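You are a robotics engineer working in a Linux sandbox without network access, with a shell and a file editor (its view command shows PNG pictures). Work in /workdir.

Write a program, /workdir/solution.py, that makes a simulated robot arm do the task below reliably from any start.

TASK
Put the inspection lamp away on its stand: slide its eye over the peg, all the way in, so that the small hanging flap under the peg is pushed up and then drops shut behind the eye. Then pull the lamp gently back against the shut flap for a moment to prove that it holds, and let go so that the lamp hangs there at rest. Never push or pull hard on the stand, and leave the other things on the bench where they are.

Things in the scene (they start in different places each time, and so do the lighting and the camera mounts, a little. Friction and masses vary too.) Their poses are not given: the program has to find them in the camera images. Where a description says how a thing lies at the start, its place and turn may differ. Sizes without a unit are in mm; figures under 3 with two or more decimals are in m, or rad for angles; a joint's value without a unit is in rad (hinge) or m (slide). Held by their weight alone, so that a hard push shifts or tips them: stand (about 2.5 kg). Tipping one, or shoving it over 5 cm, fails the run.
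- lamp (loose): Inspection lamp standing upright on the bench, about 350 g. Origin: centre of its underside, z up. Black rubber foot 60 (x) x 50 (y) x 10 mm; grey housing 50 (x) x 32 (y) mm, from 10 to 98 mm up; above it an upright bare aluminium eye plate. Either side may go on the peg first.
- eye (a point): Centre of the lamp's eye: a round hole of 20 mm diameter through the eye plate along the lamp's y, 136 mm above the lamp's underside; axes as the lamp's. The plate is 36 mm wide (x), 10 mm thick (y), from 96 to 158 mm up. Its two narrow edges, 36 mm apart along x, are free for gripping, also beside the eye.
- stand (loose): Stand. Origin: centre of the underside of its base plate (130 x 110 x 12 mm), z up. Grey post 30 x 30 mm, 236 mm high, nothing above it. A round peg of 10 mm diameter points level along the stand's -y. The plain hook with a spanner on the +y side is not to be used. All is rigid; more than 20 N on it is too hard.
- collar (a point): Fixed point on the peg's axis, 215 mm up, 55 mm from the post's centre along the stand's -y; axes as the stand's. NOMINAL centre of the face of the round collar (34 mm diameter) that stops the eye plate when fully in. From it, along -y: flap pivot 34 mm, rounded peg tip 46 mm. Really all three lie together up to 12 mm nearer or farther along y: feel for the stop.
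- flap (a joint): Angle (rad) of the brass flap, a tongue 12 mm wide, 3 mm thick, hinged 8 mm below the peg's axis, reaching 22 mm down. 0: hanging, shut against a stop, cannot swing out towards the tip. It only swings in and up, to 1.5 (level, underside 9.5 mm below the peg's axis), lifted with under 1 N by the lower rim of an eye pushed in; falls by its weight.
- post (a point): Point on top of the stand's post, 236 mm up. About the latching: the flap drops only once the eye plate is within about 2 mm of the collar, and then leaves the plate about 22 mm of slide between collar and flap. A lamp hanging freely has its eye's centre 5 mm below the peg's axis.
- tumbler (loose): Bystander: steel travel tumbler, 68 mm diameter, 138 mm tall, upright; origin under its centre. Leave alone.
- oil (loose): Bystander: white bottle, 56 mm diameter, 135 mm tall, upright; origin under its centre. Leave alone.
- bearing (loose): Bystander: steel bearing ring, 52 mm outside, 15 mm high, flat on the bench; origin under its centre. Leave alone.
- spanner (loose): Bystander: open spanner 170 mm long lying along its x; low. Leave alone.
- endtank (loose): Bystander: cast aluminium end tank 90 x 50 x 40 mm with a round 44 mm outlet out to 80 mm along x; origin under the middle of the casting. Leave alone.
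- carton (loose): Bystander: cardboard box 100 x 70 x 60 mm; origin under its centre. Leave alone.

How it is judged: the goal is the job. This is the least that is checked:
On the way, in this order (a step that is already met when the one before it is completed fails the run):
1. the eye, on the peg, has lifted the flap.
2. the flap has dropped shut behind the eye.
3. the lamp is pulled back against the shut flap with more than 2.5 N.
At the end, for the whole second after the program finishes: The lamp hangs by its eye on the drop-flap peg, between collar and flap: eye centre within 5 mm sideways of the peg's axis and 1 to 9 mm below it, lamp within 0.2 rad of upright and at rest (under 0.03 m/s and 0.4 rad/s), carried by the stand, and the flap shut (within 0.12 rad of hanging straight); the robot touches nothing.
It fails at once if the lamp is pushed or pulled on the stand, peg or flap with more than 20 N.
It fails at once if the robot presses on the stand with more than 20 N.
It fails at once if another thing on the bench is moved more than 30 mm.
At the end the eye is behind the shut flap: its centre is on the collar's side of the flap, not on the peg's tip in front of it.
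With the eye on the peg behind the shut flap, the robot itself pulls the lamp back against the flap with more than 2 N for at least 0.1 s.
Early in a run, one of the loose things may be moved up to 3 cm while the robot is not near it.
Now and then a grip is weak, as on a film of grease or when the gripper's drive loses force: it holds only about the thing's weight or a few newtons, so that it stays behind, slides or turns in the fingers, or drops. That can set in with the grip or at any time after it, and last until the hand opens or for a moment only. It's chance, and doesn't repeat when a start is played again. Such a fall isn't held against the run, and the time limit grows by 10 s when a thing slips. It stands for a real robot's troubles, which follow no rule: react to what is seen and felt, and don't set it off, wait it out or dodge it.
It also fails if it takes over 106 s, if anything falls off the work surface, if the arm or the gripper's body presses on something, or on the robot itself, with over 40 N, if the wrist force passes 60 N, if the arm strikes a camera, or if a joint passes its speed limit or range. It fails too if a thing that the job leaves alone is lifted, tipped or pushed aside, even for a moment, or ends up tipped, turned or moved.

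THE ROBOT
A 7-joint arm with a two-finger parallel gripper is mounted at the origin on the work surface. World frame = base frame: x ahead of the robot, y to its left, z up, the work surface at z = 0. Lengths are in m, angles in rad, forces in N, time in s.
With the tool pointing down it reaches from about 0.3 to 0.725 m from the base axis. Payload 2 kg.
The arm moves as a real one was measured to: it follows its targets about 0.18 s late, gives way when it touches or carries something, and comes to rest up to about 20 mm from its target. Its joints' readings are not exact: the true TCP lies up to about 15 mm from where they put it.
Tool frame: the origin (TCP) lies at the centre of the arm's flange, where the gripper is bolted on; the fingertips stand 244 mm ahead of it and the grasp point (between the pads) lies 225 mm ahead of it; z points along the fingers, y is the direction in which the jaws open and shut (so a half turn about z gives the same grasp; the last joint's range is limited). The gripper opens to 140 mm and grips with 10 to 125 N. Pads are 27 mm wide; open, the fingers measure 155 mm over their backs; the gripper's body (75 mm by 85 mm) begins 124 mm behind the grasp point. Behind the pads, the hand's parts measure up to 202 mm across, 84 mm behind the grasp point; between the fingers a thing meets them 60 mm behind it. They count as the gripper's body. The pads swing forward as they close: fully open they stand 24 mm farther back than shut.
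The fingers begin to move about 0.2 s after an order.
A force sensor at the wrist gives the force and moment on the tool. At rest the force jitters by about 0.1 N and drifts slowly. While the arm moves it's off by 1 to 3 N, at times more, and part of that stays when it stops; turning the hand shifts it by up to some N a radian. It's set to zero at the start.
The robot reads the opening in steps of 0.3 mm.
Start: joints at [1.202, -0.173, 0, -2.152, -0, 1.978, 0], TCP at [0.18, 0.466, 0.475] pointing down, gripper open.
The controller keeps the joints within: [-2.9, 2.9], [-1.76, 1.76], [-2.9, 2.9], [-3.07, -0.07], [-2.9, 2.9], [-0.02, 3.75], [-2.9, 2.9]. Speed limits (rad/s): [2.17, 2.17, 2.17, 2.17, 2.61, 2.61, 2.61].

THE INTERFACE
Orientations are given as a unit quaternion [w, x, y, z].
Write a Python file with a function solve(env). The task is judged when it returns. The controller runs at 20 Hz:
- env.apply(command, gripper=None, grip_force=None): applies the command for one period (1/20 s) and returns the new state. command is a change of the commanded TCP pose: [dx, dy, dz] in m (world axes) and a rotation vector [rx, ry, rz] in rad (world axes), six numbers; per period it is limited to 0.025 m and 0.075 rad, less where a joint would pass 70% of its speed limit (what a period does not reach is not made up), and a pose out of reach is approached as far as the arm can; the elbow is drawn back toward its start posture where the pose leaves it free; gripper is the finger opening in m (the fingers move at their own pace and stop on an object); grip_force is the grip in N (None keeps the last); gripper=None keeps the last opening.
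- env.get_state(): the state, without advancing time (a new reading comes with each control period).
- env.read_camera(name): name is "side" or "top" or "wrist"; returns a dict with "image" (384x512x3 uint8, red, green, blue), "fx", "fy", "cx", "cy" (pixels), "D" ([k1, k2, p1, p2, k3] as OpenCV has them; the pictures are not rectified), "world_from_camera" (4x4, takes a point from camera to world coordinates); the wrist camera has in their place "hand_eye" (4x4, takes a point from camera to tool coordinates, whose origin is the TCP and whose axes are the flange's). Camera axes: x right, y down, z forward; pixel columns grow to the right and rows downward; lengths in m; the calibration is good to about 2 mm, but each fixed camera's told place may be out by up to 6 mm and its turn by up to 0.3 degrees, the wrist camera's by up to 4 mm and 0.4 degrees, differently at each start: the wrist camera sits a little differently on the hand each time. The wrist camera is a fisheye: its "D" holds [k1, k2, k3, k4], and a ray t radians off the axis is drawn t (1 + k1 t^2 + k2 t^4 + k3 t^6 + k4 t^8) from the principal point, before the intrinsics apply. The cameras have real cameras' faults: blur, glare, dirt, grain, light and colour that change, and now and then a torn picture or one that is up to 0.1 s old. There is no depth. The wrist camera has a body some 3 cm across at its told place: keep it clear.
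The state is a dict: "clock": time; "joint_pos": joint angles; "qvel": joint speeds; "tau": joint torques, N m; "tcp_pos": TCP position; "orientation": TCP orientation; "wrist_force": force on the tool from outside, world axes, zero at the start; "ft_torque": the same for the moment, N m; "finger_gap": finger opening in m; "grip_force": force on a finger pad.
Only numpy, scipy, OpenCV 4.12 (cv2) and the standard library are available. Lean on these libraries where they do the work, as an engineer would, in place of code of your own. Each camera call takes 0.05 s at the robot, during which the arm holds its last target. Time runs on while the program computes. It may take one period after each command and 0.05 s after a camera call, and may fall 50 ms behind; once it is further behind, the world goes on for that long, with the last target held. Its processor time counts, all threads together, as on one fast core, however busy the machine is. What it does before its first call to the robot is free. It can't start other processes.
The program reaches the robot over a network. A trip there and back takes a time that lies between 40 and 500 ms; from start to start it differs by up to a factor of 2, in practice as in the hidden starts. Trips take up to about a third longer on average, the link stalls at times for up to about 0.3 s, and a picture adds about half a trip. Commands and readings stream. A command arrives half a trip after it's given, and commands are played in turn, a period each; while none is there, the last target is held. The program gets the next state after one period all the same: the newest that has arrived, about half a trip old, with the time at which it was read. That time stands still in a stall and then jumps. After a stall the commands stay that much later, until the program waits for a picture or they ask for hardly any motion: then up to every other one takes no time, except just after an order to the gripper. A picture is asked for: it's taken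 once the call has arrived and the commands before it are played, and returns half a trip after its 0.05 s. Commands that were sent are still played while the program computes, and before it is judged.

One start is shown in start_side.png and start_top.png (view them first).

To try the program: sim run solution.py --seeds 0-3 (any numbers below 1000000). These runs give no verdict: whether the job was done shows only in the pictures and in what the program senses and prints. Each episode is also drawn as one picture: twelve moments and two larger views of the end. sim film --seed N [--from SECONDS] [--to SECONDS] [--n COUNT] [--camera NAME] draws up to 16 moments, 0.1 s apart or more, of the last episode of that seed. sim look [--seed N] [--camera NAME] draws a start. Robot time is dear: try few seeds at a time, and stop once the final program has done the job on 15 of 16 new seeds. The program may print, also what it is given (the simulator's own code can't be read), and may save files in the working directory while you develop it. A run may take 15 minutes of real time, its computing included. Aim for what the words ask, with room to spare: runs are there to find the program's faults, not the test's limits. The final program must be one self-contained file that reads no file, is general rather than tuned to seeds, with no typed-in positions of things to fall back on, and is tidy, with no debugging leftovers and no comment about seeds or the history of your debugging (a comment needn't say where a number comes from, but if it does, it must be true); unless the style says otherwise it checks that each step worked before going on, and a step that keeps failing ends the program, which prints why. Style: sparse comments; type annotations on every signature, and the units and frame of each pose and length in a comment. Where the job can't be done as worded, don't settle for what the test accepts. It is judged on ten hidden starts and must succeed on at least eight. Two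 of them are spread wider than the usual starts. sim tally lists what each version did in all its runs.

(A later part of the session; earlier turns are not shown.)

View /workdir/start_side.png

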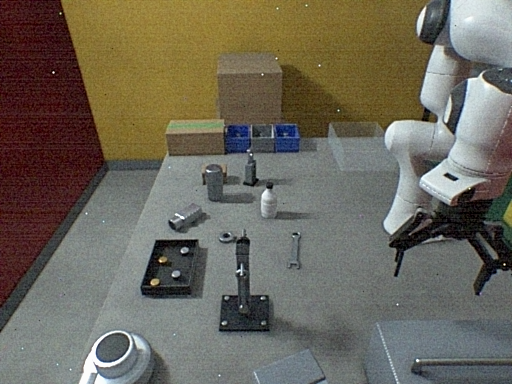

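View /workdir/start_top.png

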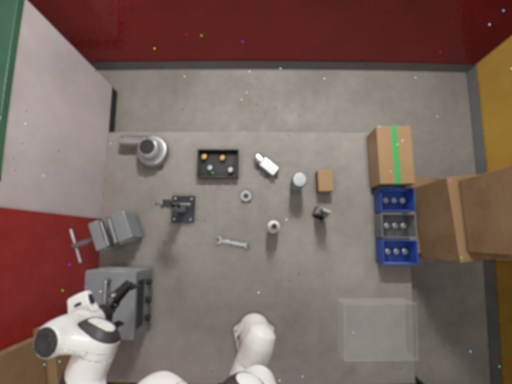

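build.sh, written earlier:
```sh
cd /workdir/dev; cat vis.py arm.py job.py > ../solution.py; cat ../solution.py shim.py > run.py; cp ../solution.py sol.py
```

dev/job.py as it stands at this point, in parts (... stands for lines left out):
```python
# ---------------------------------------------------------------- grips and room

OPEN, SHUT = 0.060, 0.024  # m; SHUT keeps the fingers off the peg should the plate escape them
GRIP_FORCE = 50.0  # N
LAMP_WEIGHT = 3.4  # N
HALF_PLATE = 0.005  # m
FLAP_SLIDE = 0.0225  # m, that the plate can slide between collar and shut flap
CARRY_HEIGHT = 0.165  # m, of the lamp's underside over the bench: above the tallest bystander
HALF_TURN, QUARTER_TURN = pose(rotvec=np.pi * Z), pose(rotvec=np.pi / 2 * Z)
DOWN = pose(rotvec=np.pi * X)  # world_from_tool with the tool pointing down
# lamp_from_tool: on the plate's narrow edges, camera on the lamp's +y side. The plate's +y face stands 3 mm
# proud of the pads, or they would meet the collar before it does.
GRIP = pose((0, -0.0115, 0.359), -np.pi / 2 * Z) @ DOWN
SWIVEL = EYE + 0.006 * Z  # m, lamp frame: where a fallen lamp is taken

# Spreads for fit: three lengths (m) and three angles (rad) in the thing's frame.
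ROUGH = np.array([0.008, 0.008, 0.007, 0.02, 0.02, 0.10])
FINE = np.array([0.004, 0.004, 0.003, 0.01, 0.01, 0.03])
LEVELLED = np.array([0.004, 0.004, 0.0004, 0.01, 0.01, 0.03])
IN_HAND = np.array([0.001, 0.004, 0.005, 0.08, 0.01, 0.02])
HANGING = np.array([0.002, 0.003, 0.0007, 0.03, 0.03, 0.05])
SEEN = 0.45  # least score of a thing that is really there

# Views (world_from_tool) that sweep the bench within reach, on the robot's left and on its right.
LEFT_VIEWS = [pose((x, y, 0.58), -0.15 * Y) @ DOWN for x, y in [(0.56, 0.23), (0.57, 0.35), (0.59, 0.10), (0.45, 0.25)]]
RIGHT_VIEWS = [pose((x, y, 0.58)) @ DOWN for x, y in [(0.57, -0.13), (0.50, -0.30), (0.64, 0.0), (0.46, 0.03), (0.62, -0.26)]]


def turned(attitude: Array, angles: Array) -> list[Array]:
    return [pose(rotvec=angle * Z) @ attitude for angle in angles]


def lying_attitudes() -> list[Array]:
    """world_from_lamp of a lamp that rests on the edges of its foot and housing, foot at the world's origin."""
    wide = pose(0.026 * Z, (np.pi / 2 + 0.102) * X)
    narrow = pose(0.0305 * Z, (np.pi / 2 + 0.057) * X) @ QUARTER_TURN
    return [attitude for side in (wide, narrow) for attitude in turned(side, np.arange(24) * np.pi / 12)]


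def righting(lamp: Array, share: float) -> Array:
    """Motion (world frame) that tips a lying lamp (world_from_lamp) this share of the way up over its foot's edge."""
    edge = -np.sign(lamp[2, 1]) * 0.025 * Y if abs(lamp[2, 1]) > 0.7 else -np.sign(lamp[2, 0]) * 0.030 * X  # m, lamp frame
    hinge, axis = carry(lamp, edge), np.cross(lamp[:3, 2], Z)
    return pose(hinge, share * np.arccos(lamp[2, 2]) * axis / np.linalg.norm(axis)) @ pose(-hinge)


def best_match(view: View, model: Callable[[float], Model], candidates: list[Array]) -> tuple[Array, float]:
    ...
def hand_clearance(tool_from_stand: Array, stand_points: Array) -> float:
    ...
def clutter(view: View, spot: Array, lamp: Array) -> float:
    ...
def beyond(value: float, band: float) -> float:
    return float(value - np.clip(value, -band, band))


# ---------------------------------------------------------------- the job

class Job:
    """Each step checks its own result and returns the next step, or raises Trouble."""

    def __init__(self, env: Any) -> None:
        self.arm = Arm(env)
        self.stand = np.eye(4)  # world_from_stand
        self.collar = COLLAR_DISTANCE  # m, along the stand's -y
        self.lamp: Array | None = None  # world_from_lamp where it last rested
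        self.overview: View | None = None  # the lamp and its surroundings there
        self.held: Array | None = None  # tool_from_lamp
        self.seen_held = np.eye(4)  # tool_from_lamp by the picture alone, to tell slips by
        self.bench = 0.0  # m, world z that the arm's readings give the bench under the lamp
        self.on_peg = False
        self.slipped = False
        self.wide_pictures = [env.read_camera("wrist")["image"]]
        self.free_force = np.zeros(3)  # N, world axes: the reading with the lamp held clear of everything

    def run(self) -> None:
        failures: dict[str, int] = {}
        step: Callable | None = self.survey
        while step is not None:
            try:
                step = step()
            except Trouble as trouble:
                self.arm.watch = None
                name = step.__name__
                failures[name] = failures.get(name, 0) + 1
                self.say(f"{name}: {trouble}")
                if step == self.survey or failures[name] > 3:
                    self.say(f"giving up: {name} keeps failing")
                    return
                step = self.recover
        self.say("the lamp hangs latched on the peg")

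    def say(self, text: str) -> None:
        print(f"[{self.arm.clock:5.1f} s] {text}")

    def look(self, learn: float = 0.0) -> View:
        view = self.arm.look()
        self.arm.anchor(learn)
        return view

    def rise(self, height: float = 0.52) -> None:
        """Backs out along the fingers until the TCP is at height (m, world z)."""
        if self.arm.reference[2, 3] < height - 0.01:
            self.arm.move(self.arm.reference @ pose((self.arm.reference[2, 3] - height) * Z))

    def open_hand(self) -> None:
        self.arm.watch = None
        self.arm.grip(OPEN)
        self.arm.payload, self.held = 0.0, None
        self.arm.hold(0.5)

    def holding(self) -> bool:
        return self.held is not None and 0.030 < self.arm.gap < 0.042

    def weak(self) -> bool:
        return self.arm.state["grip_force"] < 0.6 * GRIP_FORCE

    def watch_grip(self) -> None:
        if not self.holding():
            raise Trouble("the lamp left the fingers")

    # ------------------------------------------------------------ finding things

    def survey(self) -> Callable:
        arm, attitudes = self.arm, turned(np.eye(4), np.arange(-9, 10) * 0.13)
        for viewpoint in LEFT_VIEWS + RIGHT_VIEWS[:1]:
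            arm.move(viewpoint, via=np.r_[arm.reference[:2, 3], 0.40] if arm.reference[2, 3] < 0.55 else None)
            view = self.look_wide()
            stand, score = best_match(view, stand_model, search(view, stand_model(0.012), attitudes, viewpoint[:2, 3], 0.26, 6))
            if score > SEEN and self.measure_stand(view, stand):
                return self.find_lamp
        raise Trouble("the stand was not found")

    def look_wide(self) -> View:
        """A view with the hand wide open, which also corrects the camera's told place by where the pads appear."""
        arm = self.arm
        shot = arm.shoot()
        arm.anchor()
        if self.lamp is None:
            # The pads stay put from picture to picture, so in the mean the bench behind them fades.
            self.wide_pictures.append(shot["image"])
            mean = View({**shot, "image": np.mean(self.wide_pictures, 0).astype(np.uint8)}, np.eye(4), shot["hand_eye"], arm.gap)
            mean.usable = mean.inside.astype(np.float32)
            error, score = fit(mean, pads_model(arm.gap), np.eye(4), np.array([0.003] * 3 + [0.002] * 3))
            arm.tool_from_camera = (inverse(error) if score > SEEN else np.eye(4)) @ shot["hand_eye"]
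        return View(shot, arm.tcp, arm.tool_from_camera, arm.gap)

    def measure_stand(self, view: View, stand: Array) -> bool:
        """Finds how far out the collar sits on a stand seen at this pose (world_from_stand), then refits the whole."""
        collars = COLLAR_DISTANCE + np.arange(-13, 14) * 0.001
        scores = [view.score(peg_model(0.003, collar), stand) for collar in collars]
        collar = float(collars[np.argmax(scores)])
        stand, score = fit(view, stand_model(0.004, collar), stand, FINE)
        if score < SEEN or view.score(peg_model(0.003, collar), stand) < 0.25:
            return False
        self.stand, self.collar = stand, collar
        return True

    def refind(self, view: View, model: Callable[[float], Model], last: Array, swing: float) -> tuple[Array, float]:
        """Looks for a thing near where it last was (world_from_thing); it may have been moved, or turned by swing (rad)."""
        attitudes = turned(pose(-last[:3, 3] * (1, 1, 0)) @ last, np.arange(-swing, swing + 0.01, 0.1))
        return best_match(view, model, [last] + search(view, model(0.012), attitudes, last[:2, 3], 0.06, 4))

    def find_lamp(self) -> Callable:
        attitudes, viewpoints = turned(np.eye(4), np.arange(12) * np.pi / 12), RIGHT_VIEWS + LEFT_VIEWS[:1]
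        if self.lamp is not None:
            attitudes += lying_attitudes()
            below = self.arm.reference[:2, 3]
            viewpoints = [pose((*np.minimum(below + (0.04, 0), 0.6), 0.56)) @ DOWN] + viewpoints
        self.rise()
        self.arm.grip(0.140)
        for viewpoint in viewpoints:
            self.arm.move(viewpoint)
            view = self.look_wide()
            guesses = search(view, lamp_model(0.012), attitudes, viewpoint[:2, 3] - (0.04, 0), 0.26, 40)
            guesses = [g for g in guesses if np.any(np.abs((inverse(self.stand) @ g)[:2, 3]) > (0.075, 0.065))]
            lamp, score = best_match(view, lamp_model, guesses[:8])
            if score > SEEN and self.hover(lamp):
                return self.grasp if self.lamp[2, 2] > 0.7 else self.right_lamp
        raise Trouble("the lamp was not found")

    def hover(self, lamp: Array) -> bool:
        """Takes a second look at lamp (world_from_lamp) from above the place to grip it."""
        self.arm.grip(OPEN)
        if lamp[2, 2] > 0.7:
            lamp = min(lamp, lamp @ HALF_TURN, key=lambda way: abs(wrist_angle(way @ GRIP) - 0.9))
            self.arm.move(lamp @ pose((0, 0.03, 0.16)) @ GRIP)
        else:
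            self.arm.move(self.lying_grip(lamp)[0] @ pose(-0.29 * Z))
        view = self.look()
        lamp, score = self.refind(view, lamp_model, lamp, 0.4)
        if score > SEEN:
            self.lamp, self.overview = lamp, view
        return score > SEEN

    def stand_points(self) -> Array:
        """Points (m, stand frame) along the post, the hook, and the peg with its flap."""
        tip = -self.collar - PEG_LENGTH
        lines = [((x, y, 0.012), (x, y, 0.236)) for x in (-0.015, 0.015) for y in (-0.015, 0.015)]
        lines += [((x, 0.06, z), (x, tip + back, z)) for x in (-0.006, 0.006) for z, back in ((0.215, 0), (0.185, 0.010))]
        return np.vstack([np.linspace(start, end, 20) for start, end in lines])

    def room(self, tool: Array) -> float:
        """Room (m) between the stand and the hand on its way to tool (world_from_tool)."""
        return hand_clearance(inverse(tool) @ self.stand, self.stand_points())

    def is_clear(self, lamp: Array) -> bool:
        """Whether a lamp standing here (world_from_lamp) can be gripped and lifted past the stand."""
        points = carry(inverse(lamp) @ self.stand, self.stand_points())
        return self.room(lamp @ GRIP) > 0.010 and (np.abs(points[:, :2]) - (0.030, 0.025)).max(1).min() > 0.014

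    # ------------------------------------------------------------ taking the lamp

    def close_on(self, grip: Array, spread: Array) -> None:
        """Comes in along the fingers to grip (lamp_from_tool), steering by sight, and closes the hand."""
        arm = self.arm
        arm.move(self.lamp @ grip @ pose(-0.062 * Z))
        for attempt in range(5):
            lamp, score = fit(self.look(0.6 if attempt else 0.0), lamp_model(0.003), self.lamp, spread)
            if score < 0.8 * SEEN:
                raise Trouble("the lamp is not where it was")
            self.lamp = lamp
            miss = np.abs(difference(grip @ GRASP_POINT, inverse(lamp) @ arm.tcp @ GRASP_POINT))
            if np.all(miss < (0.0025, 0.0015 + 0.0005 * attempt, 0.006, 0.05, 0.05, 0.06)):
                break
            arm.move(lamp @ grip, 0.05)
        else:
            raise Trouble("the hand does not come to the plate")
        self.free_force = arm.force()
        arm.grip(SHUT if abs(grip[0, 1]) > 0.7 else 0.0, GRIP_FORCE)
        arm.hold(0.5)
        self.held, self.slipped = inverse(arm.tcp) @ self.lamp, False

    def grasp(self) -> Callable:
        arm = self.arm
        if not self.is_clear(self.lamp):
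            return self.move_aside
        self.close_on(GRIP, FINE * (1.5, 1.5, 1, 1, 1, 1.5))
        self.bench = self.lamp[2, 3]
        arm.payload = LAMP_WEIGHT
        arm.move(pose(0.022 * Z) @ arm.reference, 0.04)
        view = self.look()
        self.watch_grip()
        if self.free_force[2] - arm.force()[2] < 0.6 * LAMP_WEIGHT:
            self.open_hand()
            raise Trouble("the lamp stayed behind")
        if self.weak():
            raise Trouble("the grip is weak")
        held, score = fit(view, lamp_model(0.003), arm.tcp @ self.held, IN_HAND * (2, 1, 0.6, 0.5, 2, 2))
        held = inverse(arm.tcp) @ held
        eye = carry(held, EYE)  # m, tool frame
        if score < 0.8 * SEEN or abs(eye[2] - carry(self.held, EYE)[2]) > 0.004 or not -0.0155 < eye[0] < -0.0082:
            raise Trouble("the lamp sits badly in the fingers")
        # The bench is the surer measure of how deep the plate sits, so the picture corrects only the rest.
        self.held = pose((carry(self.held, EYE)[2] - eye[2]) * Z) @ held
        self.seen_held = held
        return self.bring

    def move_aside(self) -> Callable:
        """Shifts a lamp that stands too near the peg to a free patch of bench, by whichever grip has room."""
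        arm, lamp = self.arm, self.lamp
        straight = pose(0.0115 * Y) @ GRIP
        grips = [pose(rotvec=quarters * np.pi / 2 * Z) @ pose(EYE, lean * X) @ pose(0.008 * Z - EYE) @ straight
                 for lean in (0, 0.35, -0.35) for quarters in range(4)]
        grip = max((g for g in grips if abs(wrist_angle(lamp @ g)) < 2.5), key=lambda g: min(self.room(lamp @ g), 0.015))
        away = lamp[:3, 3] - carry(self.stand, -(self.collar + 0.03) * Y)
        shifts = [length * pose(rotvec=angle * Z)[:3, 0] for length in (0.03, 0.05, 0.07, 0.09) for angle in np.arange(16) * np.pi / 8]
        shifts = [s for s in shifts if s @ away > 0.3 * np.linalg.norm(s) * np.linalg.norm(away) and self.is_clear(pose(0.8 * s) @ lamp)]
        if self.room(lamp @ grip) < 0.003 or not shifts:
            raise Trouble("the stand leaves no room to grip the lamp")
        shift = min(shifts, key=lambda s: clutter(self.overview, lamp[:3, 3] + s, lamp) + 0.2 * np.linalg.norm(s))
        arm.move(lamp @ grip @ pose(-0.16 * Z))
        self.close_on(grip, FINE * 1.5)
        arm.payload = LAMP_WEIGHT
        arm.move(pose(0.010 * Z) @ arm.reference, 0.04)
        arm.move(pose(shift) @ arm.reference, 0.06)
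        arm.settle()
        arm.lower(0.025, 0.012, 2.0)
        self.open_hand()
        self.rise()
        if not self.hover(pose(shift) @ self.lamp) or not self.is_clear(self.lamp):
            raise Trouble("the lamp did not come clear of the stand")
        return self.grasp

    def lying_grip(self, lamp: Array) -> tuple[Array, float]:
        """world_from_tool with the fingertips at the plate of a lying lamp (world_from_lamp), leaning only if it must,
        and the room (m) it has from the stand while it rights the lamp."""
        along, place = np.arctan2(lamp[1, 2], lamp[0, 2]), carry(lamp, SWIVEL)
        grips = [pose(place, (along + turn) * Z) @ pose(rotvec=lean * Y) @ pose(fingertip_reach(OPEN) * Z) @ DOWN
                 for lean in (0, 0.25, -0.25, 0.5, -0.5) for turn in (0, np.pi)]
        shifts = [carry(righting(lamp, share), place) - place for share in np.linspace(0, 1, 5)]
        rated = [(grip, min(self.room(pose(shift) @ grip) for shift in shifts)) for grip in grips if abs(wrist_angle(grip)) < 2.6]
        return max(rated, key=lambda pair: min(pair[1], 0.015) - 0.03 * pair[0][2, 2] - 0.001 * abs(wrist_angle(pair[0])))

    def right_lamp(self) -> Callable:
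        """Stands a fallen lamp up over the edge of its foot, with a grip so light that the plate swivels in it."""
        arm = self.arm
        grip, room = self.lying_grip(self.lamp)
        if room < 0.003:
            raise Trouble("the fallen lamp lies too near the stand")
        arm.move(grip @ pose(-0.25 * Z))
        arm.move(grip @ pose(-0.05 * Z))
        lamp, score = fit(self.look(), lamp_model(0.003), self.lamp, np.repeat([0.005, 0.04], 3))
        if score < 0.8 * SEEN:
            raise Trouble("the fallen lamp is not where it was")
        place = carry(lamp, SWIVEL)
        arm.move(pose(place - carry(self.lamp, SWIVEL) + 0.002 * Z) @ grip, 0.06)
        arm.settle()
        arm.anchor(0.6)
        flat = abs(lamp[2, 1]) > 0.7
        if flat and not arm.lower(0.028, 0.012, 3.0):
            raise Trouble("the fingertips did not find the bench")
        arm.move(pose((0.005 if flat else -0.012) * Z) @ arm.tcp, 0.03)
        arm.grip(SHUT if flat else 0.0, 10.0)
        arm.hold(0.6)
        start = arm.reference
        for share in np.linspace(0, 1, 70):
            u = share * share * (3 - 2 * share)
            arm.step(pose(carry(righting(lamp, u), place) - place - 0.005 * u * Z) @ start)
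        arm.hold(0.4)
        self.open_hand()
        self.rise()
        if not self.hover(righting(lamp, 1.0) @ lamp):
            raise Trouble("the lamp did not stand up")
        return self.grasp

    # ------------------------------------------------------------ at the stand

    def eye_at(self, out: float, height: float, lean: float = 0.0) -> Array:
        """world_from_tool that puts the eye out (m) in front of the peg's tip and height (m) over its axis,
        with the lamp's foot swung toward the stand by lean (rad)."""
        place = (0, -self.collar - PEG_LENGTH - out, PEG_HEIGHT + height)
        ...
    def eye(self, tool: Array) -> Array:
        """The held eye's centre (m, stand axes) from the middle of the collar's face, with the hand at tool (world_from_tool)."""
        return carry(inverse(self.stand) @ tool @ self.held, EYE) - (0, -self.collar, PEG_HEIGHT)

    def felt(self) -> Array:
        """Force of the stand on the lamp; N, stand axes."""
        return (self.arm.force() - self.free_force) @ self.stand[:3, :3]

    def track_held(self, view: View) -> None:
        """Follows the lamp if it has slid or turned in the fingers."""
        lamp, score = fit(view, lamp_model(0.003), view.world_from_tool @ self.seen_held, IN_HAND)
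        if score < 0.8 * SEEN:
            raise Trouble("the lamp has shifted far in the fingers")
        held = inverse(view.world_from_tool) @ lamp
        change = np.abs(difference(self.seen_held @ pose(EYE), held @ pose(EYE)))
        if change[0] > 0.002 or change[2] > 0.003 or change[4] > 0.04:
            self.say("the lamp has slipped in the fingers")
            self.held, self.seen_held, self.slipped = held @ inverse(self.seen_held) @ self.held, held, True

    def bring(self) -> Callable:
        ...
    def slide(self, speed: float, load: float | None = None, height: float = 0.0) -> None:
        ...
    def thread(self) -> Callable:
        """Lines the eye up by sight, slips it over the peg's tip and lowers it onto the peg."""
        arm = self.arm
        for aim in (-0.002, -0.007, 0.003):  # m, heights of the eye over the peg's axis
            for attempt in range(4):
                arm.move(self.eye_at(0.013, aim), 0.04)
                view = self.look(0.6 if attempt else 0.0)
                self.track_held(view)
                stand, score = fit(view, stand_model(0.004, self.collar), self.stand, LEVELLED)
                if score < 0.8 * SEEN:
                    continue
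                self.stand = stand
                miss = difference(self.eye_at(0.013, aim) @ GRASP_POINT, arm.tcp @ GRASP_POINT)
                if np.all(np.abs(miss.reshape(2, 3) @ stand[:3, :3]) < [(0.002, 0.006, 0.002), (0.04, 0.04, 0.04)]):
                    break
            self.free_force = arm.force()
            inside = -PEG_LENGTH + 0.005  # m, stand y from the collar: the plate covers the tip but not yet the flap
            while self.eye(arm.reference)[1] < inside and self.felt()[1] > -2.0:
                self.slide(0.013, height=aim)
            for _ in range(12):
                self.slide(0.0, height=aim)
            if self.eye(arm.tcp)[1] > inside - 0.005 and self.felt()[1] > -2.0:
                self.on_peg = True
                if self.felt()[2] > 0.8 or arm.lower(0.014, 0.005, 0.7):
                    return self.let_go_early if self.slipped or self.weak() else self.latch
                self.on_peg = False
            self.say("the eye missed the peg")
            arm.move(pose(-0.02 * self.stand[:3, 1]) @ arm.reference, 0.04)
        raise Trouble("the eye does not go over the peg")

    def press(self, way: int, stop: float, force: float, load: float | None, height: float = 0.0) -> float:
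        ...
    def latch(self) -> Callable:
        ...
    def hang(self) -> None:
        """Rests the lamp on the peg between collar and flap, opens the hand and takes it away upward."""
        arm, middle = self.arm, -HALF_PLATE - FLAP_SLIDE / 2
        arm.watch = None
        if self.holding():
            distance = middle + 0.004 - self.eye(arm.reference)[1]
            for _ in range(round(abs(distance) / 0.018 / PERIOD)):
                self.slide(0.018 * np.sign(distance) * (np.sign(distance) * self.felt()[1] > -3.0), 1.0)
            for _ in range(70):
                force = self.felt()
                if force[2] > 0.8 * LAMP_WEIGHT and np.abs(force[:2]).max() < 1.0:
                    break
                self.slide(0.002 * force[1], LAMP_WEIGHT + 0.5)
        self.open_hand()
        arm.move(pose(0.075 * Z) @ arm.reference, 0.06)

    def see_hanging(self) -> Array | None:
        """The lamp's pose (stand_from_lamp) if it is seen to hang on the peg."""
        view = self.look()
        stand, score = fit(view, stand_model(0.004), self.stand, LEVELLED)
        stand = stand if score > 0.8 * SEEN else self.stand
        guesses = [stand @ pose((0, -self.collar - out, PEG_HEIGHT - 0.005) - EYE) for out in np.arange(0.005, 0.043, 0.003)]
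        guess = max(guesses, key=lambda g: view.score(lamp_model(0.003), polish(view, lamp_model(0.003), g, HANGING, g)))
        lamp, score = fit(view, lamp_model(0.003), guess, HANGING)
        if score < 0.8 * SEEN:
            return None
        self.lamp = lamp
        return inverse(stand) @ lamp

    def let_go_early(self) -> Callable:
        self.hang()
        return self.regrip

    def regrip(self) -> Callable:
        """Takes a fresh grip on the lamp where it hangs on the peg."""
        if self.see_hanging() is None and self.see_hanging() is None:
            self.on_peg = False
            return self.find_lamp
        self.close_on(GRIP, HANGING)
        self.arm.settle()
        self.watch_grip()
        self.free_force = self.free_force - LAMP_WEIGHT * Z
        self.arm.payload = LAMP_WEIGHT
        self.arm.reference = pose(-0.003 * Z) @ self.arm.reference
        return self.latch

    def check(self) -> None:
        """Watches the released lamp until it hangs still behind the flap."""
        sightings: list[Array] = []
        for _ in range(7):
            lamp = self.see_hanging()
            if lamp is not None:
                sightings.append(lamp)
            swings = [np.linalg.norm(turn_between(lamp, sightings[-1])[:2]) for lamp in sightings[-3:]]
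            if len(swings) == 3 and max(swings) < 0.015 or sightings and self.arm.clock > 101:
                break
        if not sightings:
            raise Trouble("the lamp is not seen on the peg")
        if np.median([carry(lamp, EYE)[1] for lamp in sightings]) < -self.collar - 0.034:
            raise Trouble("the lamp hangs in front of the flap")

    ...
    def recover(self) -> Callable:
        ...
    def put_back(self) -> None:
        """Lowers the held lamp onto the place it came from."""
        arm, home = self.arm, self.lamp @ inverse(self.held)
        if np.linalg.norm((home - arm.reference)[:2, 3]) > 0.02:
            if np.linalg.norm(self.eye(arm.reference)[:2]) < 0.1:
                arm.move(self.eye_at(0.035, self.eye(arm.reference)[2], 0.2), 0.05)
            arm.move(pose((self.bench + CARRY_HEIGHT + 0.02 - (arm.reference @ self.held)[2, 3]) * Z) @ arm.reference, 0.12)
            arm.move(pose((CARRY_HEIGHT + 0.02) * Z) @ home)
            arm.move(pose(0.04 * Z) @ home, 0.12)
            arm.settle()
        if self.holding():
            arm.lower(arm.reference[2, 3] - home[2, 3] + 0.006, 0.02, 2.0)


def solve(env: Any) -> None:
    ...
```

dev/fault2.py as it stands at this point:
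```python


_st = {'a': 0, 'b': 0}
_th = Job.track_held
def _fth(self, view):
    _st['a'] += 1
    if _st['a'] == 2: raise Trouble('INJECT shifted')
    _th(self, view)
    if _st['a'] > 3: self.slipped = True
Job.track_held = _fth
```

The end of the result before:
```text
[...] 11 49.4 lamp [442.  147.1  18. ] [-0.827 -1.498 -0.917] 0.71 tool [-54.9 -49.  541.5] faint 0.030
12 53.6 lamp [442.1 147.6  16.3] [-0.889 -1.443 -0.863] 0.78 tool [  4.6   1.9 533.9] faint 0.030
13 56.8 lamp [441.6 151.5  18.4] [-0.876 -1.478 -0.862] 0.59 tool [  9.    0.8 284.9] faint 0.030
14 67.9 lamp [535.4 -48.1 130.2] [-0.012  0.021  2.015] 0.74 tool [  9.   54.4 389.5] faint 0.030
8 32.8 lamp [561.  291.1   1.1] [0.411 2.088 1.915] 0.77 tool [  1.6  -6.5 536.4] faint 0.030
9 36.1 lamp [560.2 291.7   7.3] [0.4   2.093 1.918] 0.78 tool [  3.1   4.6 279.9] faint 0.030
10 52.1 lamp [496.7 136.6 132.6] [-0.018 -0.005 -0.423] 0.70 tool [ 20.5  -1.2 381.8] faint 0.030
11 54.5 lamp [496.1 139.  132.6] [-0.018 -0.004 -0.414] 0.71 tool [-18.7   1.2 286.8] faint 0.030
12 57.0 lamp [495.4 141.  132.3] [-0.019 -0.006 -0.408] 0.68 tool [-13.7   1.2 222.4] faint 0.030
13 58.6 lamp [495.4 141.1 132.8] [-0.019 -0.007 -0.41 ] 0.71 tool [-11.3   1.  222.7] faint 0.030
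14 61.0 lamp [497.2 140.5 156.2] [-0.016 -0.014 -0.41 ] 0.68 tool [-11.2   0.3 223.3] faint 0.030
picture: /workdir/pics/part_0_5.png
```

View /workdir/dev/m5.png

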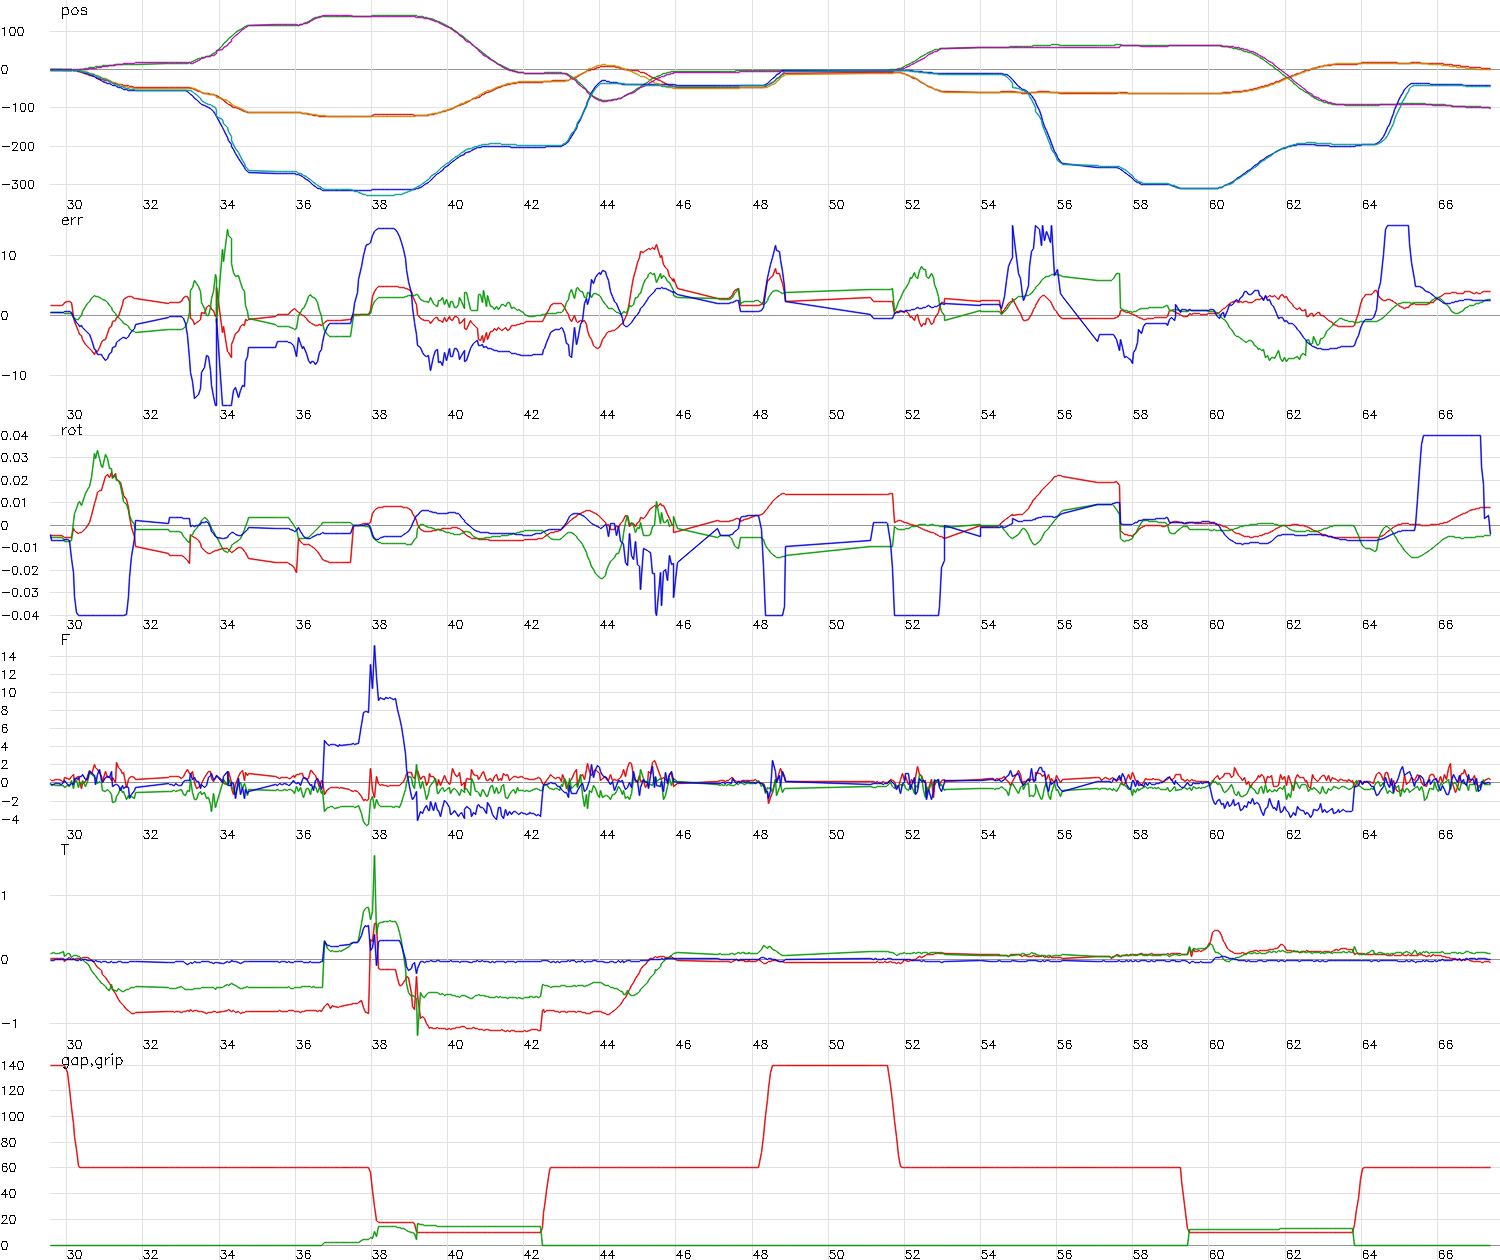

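```bash
cd /workdir/dev; python3 - <<'E'
s=open('job.py').read()
def rep(a,b,n=1):
    global s
    assert s.count(a)>=1,a
    s=s.replace(a,b)
def between(a,b,new):
    global s
    i=s.index(a);j=s.index(b,i);s=s[:i]+new+s[j:]
rep("plate's +y face stands 3 mm\n","plate's +y face stands 2 mm\n")
rep("GRIP = pose((0, -0.0115, 0.359)","GRIP = pose((0, -0.0108, 0.359)")
rep("straight = pose(0.0115 * Y) @ GRIP","straight = pose(-GRIP[1, 3] * Y) @ GRIP")
rep("-0.0155 < eye[0] < -0.0082","-0.0150 < eye[0] < -0.0078")
rep("HANGING = np.array([0.002, 0.003, 0.0007, 0.03, 0.03, 0.05])","HANGING = np.array([0.002, 0.002, 0.0005, 0.001, 0.001, 0.01])\nSWINGING = np.array([0.002, 0.002, 0.0005, 0.03, 0.03, 0.05])")
rep("SEEN = 0.45  # least score of a thing that is really there","FOUND, SEEN = 0.45, 0.36  # least scores of a thing found by searching, and of one seen where it is expected")
s=s.replace("0.8 * SEEN","@@").replace("> SEEN","> FOUND").replace("< SEEN","< FOUND").replace("@@","SEEN")
rep("-0.15 * Y) @ DOWN for x, y in [(0.56, 0.23), (0.57, 0.35), (0.59, 0.10), (0.45, 0.25)]]","-0.06 * Y) @ DOWN for x, y in [(0.56, 0.23), (0.60, 0.32), (0.46, 0.25), (0.62, 0.10)]]")
rep("CARRY_HEIGHT = 0.165  # m, of the lamp's underside over the bench: above the tallest bystander\n","""CARRY_HEIGHT = 0.165  # m, of the lamp's underside over the bench: above the tallest bystander
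HIGH = CARRY_HEIGHT + EYE[2] - PEG_HEIGHT  # m, of the carried eye over the peg's axis
LEAN = 0.2  # rad, of the foot toward the stand on the way down, so that it misses things in front of the peg
""")
between("def lying_attitudes","def righting",'''def lying(lamp: Array, bench: float) -> Array:
    """The pose nearest to lamp (world_from_lamp) that rests on the edges of foot and housing on a bench at this z (m)."""
    if abs(lamp[2, 1]) > 0.7:
        side = pose(0.026 * Z, (np.pi / 2 + 0.102) * X) @ (np.eye(4) if lamp[2, 1] > 0 else HALF_TURN)
    else:
        side = pose(0.0305 * Z, (np.pi / 2 + 0.057) * X) @ pose(rotvec=np.sign(lamp[2, 0]) * np.pi / 2 * Z)
    return pose((lamp[0, 3], lamp[1, 3], bench), np.arctan2(lamp[0, 2], -lamp[1, 2]) * Z) @ side


''')
rep('''            attitudes += lying_attitudes()
''','''            for side in (pose(rotvec=np.pi / 2 * X), pose(rotvec=np.pi / 2 * Y)):
                attitudes += turned(lying(side, 0.0), np.arange(24) * np.pi / 12)
''')
rep("HALF_TURN, QUARTER_TURN = pose(rotvec=np.pi * Z), pose(rotvec=np.pi / 2 * Z)","HALF_TURN = pose(rotvec=np.pi * Z)")
rep('''                if step == self.survey or failures[name] > 3:''','''                if step in (self.survey, self.find_lamp) or failures[name] > 3:''')
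between("    def survey(","    def look_wide",'''    def survey(self) -> Callable:
        arm, attitudes = self.arm, turned(np.eye(4), np.arange(-9, 10) * 0.13)
        arm.move(LEFT_VIEWS[0], via=np.r_[arm.reference[:2, 3], 0.40])
        for viewpoint in LEFT_VIEWS + RIGHT_VIEWS[:1]:
            arm.move(viewpoint)
            view = self.look_wide()
            stand, score = best_match(view, stand_model, search(view, stand_model(0.012), attitudes, viewpoint[:2, 3], 0.26, 6))
            if score > FOUND and self.measure_stand(view, stand):
                return self.find_lamp
            if score > FOUND:
                arm.move(pose((*carry(stand, 0.03 * X - 0.07 * Y)[:2], 0.55)) @ DOWN)
                view = self.look_wide()
                if self.measure_stand(view, self.refind(view, stand_model, stand, 0.2)[0]):
                    return self.find_lamp
        raise Trouble("the stand was not found")

''')
rep('''        arm.move(LEFT_VIEWS[0], via=np.r_[arm.reference[:2, 3], 0.40])
        for viewpoint in LEFT_VIEWS + RIGHT_VIEWS[:1]:
            arm.move(viewpoint)
''','''        for viewpoint in LEFT_VIEWS + RIGHT_VIEWS[:1]:
            arm.move(viewpoint, via=np.r_[arm.reference[:2, 3], 0.40] if arm.reference[2, 3] < 0.5 else None)
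''')
rep("if score < FOUND or view.score(peg_model","if score < SEEN or view.score(peg_model")
rep('''            if score < SEEN:
                raise Trouble("the lamp is not where it was")
            self.lamp = lamp
''','''            if score < SEEN:
                continue
            self.lamp = lamp
''')
rep('"the hand does not come to the plate"','"the hand was not seen to come to the plate"')
rep('''        if self.free_force[2] - arm.force()[2] < 0.6 * LAMP_WEIGHT:
''','''        self.weight = self.free_force[2] - arm.force()[2]
        if self.weight < 0.6 * LAMP_WEIGHT:
''')
rep('''        self.on_peg = False
        self.slipped = False
''','''        self.weight = LAMP_WEIGHT  # N
        self.on_peg = False
        self.slipped = False
''')
between("    def lying_grip","    # ------------------------------------------------------------ at the stand",'''    def righting_path(self, lamp: Array, grip: Array, steps: int) -> list[Array]:
        """Poses (world_from_tool) from grip on that stand a lying lamp (world_from_lamp) up. Its weight swivels it
        in the fingers at first; toward the end, where that fails, the hand turns along with it."""
        place, axis = carry(lamp, SWIVEL), np.cross(lamp[:3, 2], Z)
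        shares = (1 - np.cos(np.linspace(0, np.pi, steps))) / 2
        return [pose(carry(righting(lamp, u), place) - 0.008 * u ** 3 * Z, 0.45 * u ** 3 * axis) @ pose(-place) @ grip for u in shares]

    def lying_grip(self, lamp: Array) -> tuple[Array, float]:
        """world_from_tool with the fingertips at the plate of a lying lamp (world_from_lamp), leaning only if it must,
        and the room (m) it has from the stand while it rights the lamp."""
        along, place = np.arctan2(lamp[1, 2], lamp[0, 2]), carry(lamp, SWIVEL)
        grips = [pose(place, along * Z) @ pose(rotvec=lean * Y) @ pose(fingertip_reach(OPEN) * Z, turn * Z) @ DOWN
                 for lean in (0, 0.25, -0.25, 0.5) for turn in (0, np.pi)]
        rated = [(grip, min(map(self.room, self.righting_path(lamp, grip, 7)))) for grip in grips if abs(wrist_angle(grip)) < 2.6]
        return max(rated, key=lambda pair: min(pair[1], 0.015) - 0.03 * pair[0][2, 2] - 0.001 * abs(wrist_angle(pair[0])))

    def right_lamp(self) -> Callable:
        """Stands a fallen lamp up over the edge of its foot, with a grip so light that the plate swivels in it."""
        arm, guess = self.arm, lying(self.lamp, self.bench)
        grip, room = self.lying_grip(guess)
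        if room < 0.003:
            raise Trouble("the fallen lamp lies too near the stand")
        arm.move(grip @ pose(-0.25 * Z))
        arm.move(grip @ pose(-0.05 * Z))
        upward = np.abs(guess[2, :3])
        lamp, score = fit(self.look(), lamp_model(0.003), guess, np.r_[0.006 - 0.0045 * upward, 0.02 + 0.03 * upward])
        if score < SEEN:
            raise Trouble("the fallen lamp is not where it was")
        arm.move(pose(carry(lamp, SWIVEL) - carry(guess, SWIVEL) + 0.004 * Z) @ grip, 0.06)
        arm.settle()
        flat = abs(lamp[2, 1]) > 0.7
        if arm.lower(0.028 if flat else 0.014, 0.015, 2.5):
            arm.move(pose(0.004 * Z) @ arm.tcp, 0.03)
        arm.grip(SHUT if flat else 0.0, 10.0)
        arm.hold(0.5)
        for tool in self.righting_path(lamp, arm.reference, 76):
            arm.step(tool)
        arm.hold(0.4)
        self.open_hand()
        self.rise(0.47)
        if not self.hover(righting(lamp, 1.0) @ lamp):
            raise Trouble("the lamp did not stand up")
        return self.grasp

''')
between("    def track_held","    def slide",'''    def look_held(self, learn: float = 0.0) -> View:
        """A view that is also used to follow the lamp, should it have slid or turned in the fingers."""
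        for _ in range(2):
            view = self.look(learn)
            lamp, score = fit(view, lamp_model(0.003), view.world_from_tool @ self.seen_held, IN_HAND)
            if score > SEEN:
                break
        else:
            raise Trouble("the lamp has shifted far in the fingers")
        held = inverse(view.world_from_tool) @ lamp
        change = np.abs(difference(self.seen_held @ pose(EYE), held @ pose(EYE)))
        if change[0] > 0.002 or change[2] > 0.003 or change[4] > 0.04:
            self.say("the lamp has slipped in the fingers")
            self.held, self.seen_held, self.slipped = held @ inverse(self.seen_held) @ self.held, held, True
        return view

    def bring(self) -> Callable:
        """Carries the lamp over the bystanders and down in front of the peg."""
        arm = self.arm
        arm.watch = self.watch_grip
        arm.move(pose((self.bench + CARRY_HEIGHT - (arm.reference @ self.held)[2, 3]) * Z) @ arm.reference, 0.12)
        goal = self.eye_at(0.078, HIGH, LEAN)
        if abs(wrist_angle(goal)) > 2.8:
            raise Trouble("the wrist cannot face the peg")
        start, end = self.eye(arm.reference), self.eye(goal)
        around = carry(self.stand, np.array([start[0], end[1] - self.collar - 0.03, PEG_HEIGHT + HIGH]))
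        arm.move(goal, via=around if start[1] > end[1] else None)
        for _ in range(3):
            view = self.look_held()
            stand, score = self.refind(view, stand_model, self.stand, 0.3)
            if score > SEEN and self.measure_stand(view, stand):
                break
            arm.move(arm.reference @ pose(0.02 * Y))
        else:
            raise Trouble("the stand is not where it was")
        # The bench is level, so the height it had under the lamp is weighed in against the picture's.
        self.stand[2, 3] += 0.6 * (self.bench - self.stand[2, 3])
        self.stand = fit(view, stand_model(0.004, self.collar), self.stand, LEVELLED)[0]
        arm.move(self.eye_at(0.028 + LEAN * HIGH, HIGH, LEAN))
        arm.move(self.eye_at(0.028, 0.0, LEAN), 0.08)
        return self.thread

''')
rep('''                view = self.look(0.6 if attempt else 0.0)
                self.track_held(view)
''','''                view = self.look_held(0.6 if attempt else 0.0)
''')
rep('''            self.free_force = arm.force()
            inside''','''            self.free_force, self.on_peg = arm.force(), True
            inside''')
between("            if self.eye(arm.tcp)[1] > inside - 0.005","    def press",'''            entered = self.eye(arm.tcp)[1] > inside - 0.005 and self.felt()[1] > -2.0
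            if entered and (self.felt()[2] > 0.8 or arm.lower(0.014, 0.005, 0.7)):
                return self.let_go_early if self.slipped or self.weak() else self.latch
            self.say("the eye missed the peg")
            arm.move(pose(-0.02 * self.stand[:3, 1]) @ arm.reference, 0.04)
            self.on_peg = False
        raise Trouble("the eye does not go over the peg")

''')
between("            for _ in range(70):\n                force = self.felt()","        self.open_hand()",'''            for period in range(60):
                arm.payload = max(0.0, arm.payload - LAMP_WEIGHT / 12)
                force = self.felt()
                if period > 20 and force[2] > 0.7 * self.weight and np.abs(force[:2]).max() < 1.2:
                    break
                self.slide(0.002 * force[1], self.weight)
''')
between("    def see_hanging","    def let_go_early",'''    def see_hanging(self) -> Array | None:
        """If the lamp is seen to hang on the peg, its pose with any swing (stand_from_lamp)."""
        view, model = self.look(), lamp_model(0.003)
        stand, score = fit(view, stand_model(0.004), self.stand, LEVELLED)
        stand = stand if score > SEEN else self.stand
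        guesses = [stand @ pose((0, -self.collar - out, PEG_HEIGHT - 0.005) - EYE) for out in np.arange(0.005, 0.043, 0.002)]
        plumb = max((polish(view, model, guess, HANGING, guess) for guess in guesses), key=lambda lamp: view.score(model, lamp))
        lamp = polish(view, model, plumb, SWINGING, plumb)
        if view.score(model, lamp) < SEEN:
            return None
        self.stand, self.hanging = stand, plumb
        return inverse(stand) @ lamp

''')
rep('''        self.close_on(GRIP, HANGING)
        self.arm.settle()
        self.watch_grip()
        self.free_force = self.free_force - LAMP_WEIGHT * Z
''','''        self.close_on(self.hanging, GRIP, HANGING)
        self.arm.settle()
        self.watch_grip()
        self.free_force = self.free_force - self.weight * Z
''')
between("    def close_on","    def grasp",'''    def close_on(self, lamp: Array, grip: Array, spread: Array) -> Array:
        """Comes in along the fingers to grip (lamp_from_tool) on lamp (world_from_lamp), steering by sight,
        and closes the hand. Returns the lamp's pose as last seen."""
        arm = self.arm
        arm.move(lamp @ grip @ pose(-0.062 * Z))
        for attempt in range(5):
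            seen, score = fit(self.look(0.6 if attempt else 0.0), lamp_model(0.003), lamp, spread)
            if score < SEEN:
                continue
            lamp = seen
            miss = np.abs(difference(grip @ GRASP_POINT, inverse(lamp) @ arm.tcp @ GRASP_POINT))
            if np.all(miss < (0.0025, 0.0015 + 0.0005 * attempt, 0.006, 0.05, 0.05, 0.06)):
                break
            arm.move(lamp @ grip, 0.05)
        else:
            raise Trouble("the hand was not seen to come to the plate")
        self.free_force = arm.force()
        arm.grip(SHUT if abs(grip[0, 1]) > 0.7 else 0.0, GRIP_FORCE)
        arm.hold(0.5)
        self.held, self.slipped = inverse(arm.tcp) @ lamp, False
        return lamp

''')
rep("        self.close_on(GRIP, FINE * (1.5, 1.5, 1, 1, 1, 1.5))","        self.lamp = self.close_on(self.lamp, GRIP, FINE * (1.5, 1.5, 1, 1, 1, 1.5))")
rep("        self.close_on(grip, FINE * 1.5)","        lamp = self.close_on(lamp, grip, FINE * 1.5)")
rep("self.hover(pose(shift) @ self.lamp)","self.hover(pose(shift) @ lamp)")
rep('''        self.overview: View''','''        self.hanging = np.eye(4)  # world_from_lamp where it last hung
        self.overview: View''')
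rep("# world_from_lamp where it last rested","# world_from_lamp where it last rested on the bench")
rep('''        self.hanging = np.eye(4)  # world_from_lamp where it last hung
        self.overview: View | None = None  # the lamp and its surroundings there
''','''        self.overview: View | None = None  # the lamp and its surroundings there
        self.hanging = np.eye(4)  # world_from_lamp where it last hung
''')
rep('''        for _ in range(7):
            lamp = self.see_hanging()
            if lamp is not None:
                sightings.append(lamp)
''','''        for count in range(7):
            lamp = self.see_hanging()
            if lamp is not None:
                sightings.append(lamp)
            elif count == 2 and not sightings:
                break
''')
rep('''                arm.move(self.eye_at(0.035, self.eye(arm.reference)[2], 0.2), 0.05)
            arm.move(pose((self.bench''','''                arm.move(self.eye_at(0.038, 0.0, LEAN), 0.05)
                arm.move(self.eye_at(0.038 + LEAN * HIGH, HIGH, LEAN), 0.1)
                arm.move(self.eye_at(0.085, HIGH, LEAN))
            arm.move(pose((self.bench''')
rep("if np.linalg.norm(self.eye(arm.reference)[:2]) < 0.1:","if self.eye(arm.reference)[2] < HIGH / 2:")
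open('job.py','w').write(s)
E
sh build.sh; cat run.py fault_drop.py > run_drop.py
cat > fault2.py <<'E'


_th = Job.look_held
def _fth(self, learn=0.0):
    v = _th(self, learn); self.slipped = True
    return v
Job.look_held = _fth
E
cat > fault3.py <<'E'


_st = {'a': 0}
_th = Job.look_held
def _fth(self, learn=0.0):
    _st['a'] += 1
    if _st['a'] == 2: raise Trouble('INJECT shifted')
    return _th(self, learn)
Job.look_held = _fth
E
cat run.py fault2.py > run_f2.py; cat run.py fault3.py > run_f3.py
python3 -c "
from sol import *
np.set_printoptions(suppress=True,precision=3)
for r in ((.411,2.088,1.915),(-.889,-1.443,-.863)):
  for h in (np.eye(4),HALF_TURN):
    L=pose((.4,.1,.03),r)@h;print(difference(L,lying(L,0)))
for side in (pose(rotvec=np.pi / 2 * X), pose(rotvec=np.pi / 2 * Y)): print(carry(lying(side,0),EYE))
j=Job.__new__(Job);j.stand=pose((.488,.341,0),-.15*Z);j.collar=.044
L=lying(pose((.45,.12,.03),(-.835,-1.567,-.807)),0);g,r=j.lying_grip(L);print(g,r);P=j.righting_path(L,g,7);print(P[-1],L[:3,2])
"
cd ..; (sim run dev/run_f2.py --seeds 19 > dev/o1.txt 2>&1 &  sim run dev/run_f3.py --seeds 9 > dev/o2.txt 2>&1 & sim run dev/run_drop.py --seeds 5 > dev/o3.txt 2>&1; wait); cat dev/o[123].txt
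```

```text
[ 0.     0.    -0.004 -0.012  0.018 -0.001]
[ 0.     0.    -0.004 -0.012  0.018 -0.001]
[ 0.     0.     0.001 -0.01   0.011 -0.001]
[ 0.     0.     0.001 -0.01   0.011 -0.001]
[ 0.    -0.135  0.012]
[ 0.136 -0.     0.023]
[[-0.508  0.861  0.     0.378]
 [ 0.861  0.508  0.     0.242]
 [ 0.     0.    -1.     0.263]
 [ 0.     0.     0.     1.   ]] 0.0035757349763744922
[[-0.458  0.861 -0.221  0.519]
 [ 0.776  0.508  0.374  0.003]
 [ 0.434  0.    -0.901  0.351]
 [ 0.     0.     0.     1.   ]] [-0.507  0.86  -0.057]
seed 19: ran (58.7 s, 4.11 s of it while the program computed)
  peaks (forces smoothed over 0.04 s; joint_speed as a share of its limit): {'wrist_N': 7.12, 'joint_speed': 0.45}
  printed:
      0.0 survey 
      4.9 find_lamp  stand [437. 166.   2.] -0.33 collar 0.049 bench 0.0
      12.5 grasp 
      20.5 bring tool eye [-11.8   0.1 223.4]
      26.2 thread eye [  0.6 -85.5  48. ] F [ 0.4  0.5 -4.6] stand [433. 171.  -4.] -0.32 collar 0.050 bench -2.5
      32.0 hang eye [ -1.  -40.4  -4.7] F [-0.6 -0.5  1.4]
      36.5 regrip 
      42.7 latch eye [ -1.3 -11.1  -5.2] F [-0.1 -0.2  6.1]
      42.7 press eye [ -1.3 -11.1  -5.2] F [-0.1 -0.2  6.1]
      44.8 press eye [-3.2 -3.5 -4.7] F [-0.9 -3.7  2. ]
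    [ 48.1 s] the flap holds 4.1 N, 22.9 mm from the collar
      48.1 hang eye [  1.3 -26.4  -3. ] F [ 0.8  4.1 -1.6]
      53.0 check 
    [ 56.9 s] the lamp hangs latched on the peg
    log 11
seed 19 drawn, picture: /workdir/pics/film_15_19.png
1 run
seed 9: ran (79.58 s, 4.41 s of it while the program computed)
  peaks (forces smoothed over 0.04 s; joint_speed as a share of its limit): {'wrist_N': 4.82, 'joint_speed': 0.37}
  printed:
      0.0 survey 
      4.7 find_lamp  stand [544. 104.   0.] 0.18 collar 0.062 bench 0.0
      11.3 grasp 
      19.3 bring tool eye [-11.6   0.  223. ]
      25.2 thread eye [  0.9 -86.9  44.2] F [-0.2  1.2 -2.3] stand [539. 105.  -4.] 0.18 collar 0.060 bench -3.2
    [ 25.9 s] thread: INJECT shifted
      25.9 recover eye [ -1.5 -77.4   2.3] F [-0.6  0.1 -3.3]
      26.6 put_back eye [  0.6 -57.9   1. ] F [-0.2  0.4 -3. ]
      38.4 grasp 
      45.0 bring tool eye [-11.   -0.7 224.1]
      50.8 thread eye [  1.5 -87.3  47.3] F [ 0.2  0.1 -3.2] stand [539. 105.  -4.] 0.18 collar 0.061 bench -3.7
      59.8 latch eye [ -0.6 -41.3  -5.4] F [-0.9  0.2  2.5]
      59.8 press eye [ -0.6 -41.3  -5.4] F [-0.9  0.2  2.5]
      64.7 press eye [ 0.7 -4.7 -4.6] F [ 0.2 -3.4  1.1]
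    [ 70.0 s] the flap holds 3.8 N, 22.9 mm from the collar
      70.0 hang eye [ -1.8 -27.6  -4.2] F [-0.6  3.8  0.1]
      74.3 check 
    [ 77.9 s] the lamp hangs latched on the peg
    log 13
seed 9 drawn, picture: /workdir/pics/film_14_9.png
1 run
seed 5: ran (65.5 s, 9.99 s of it while the program computed)
  peaks (forces smoothed over 0.04 s; joint_speed as a share of its limit): {'wrist_N': 4.6, 'joint_speed': 0.46}
  printed:
      0.0 survey 
      4.6 find_lamp  stand [487. 341.  -3.] -0.15 collar 0.044 bench 0.0
      13.4 grasp 
      19.8 bring tool eye [-11.5  -0.3 220.5]
    INJECT drop 22.5167
    [ 23.1 s] bring: the lamp left the fingers
      23.1 recover eye [  58.8 -248.7   88.3] F [-0.9  3.2 -3.3]
      24.6 find_lamp  stand [487. 341.  -3.] -0.15 collar 0.044 bench -2.0
      33.5 right_lamp 
    [ 33.5 s] right_lamp: the fallen lamp lies too near the stand
      33.5 recover 
      34.4 find_lamp  stand [487. 341.  -3.] -0.15 collar 0.044 bench -2.0
      43.6 right_lamp 
    [ 43.6 s] right_lamp: the fallen lamp lies too near the stand
      43.6 recover 
      44.6 find_lamp  stand [487. 341.  -3.] -0.15 collar 0.044 bench -2.0
      53.6 right_lamp 
    [ 53.6 s] right_lamp: the fallen lamp lies too near the stand
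      53.6 recover 
      54.8 find_lamp  stand [487. 341.  -3.] -0.15 collar 0.044 bench -2.0
      63.9 right_lamp 
    [ 63.9 s] right_lamp: the fallen lamp lies too near the stand
    [ 63.9 s] giving up: right_lamp keeps failing
    log 12
seed 5 drawn, picture: /workdir/pics/film_13_5.png
1 run
```

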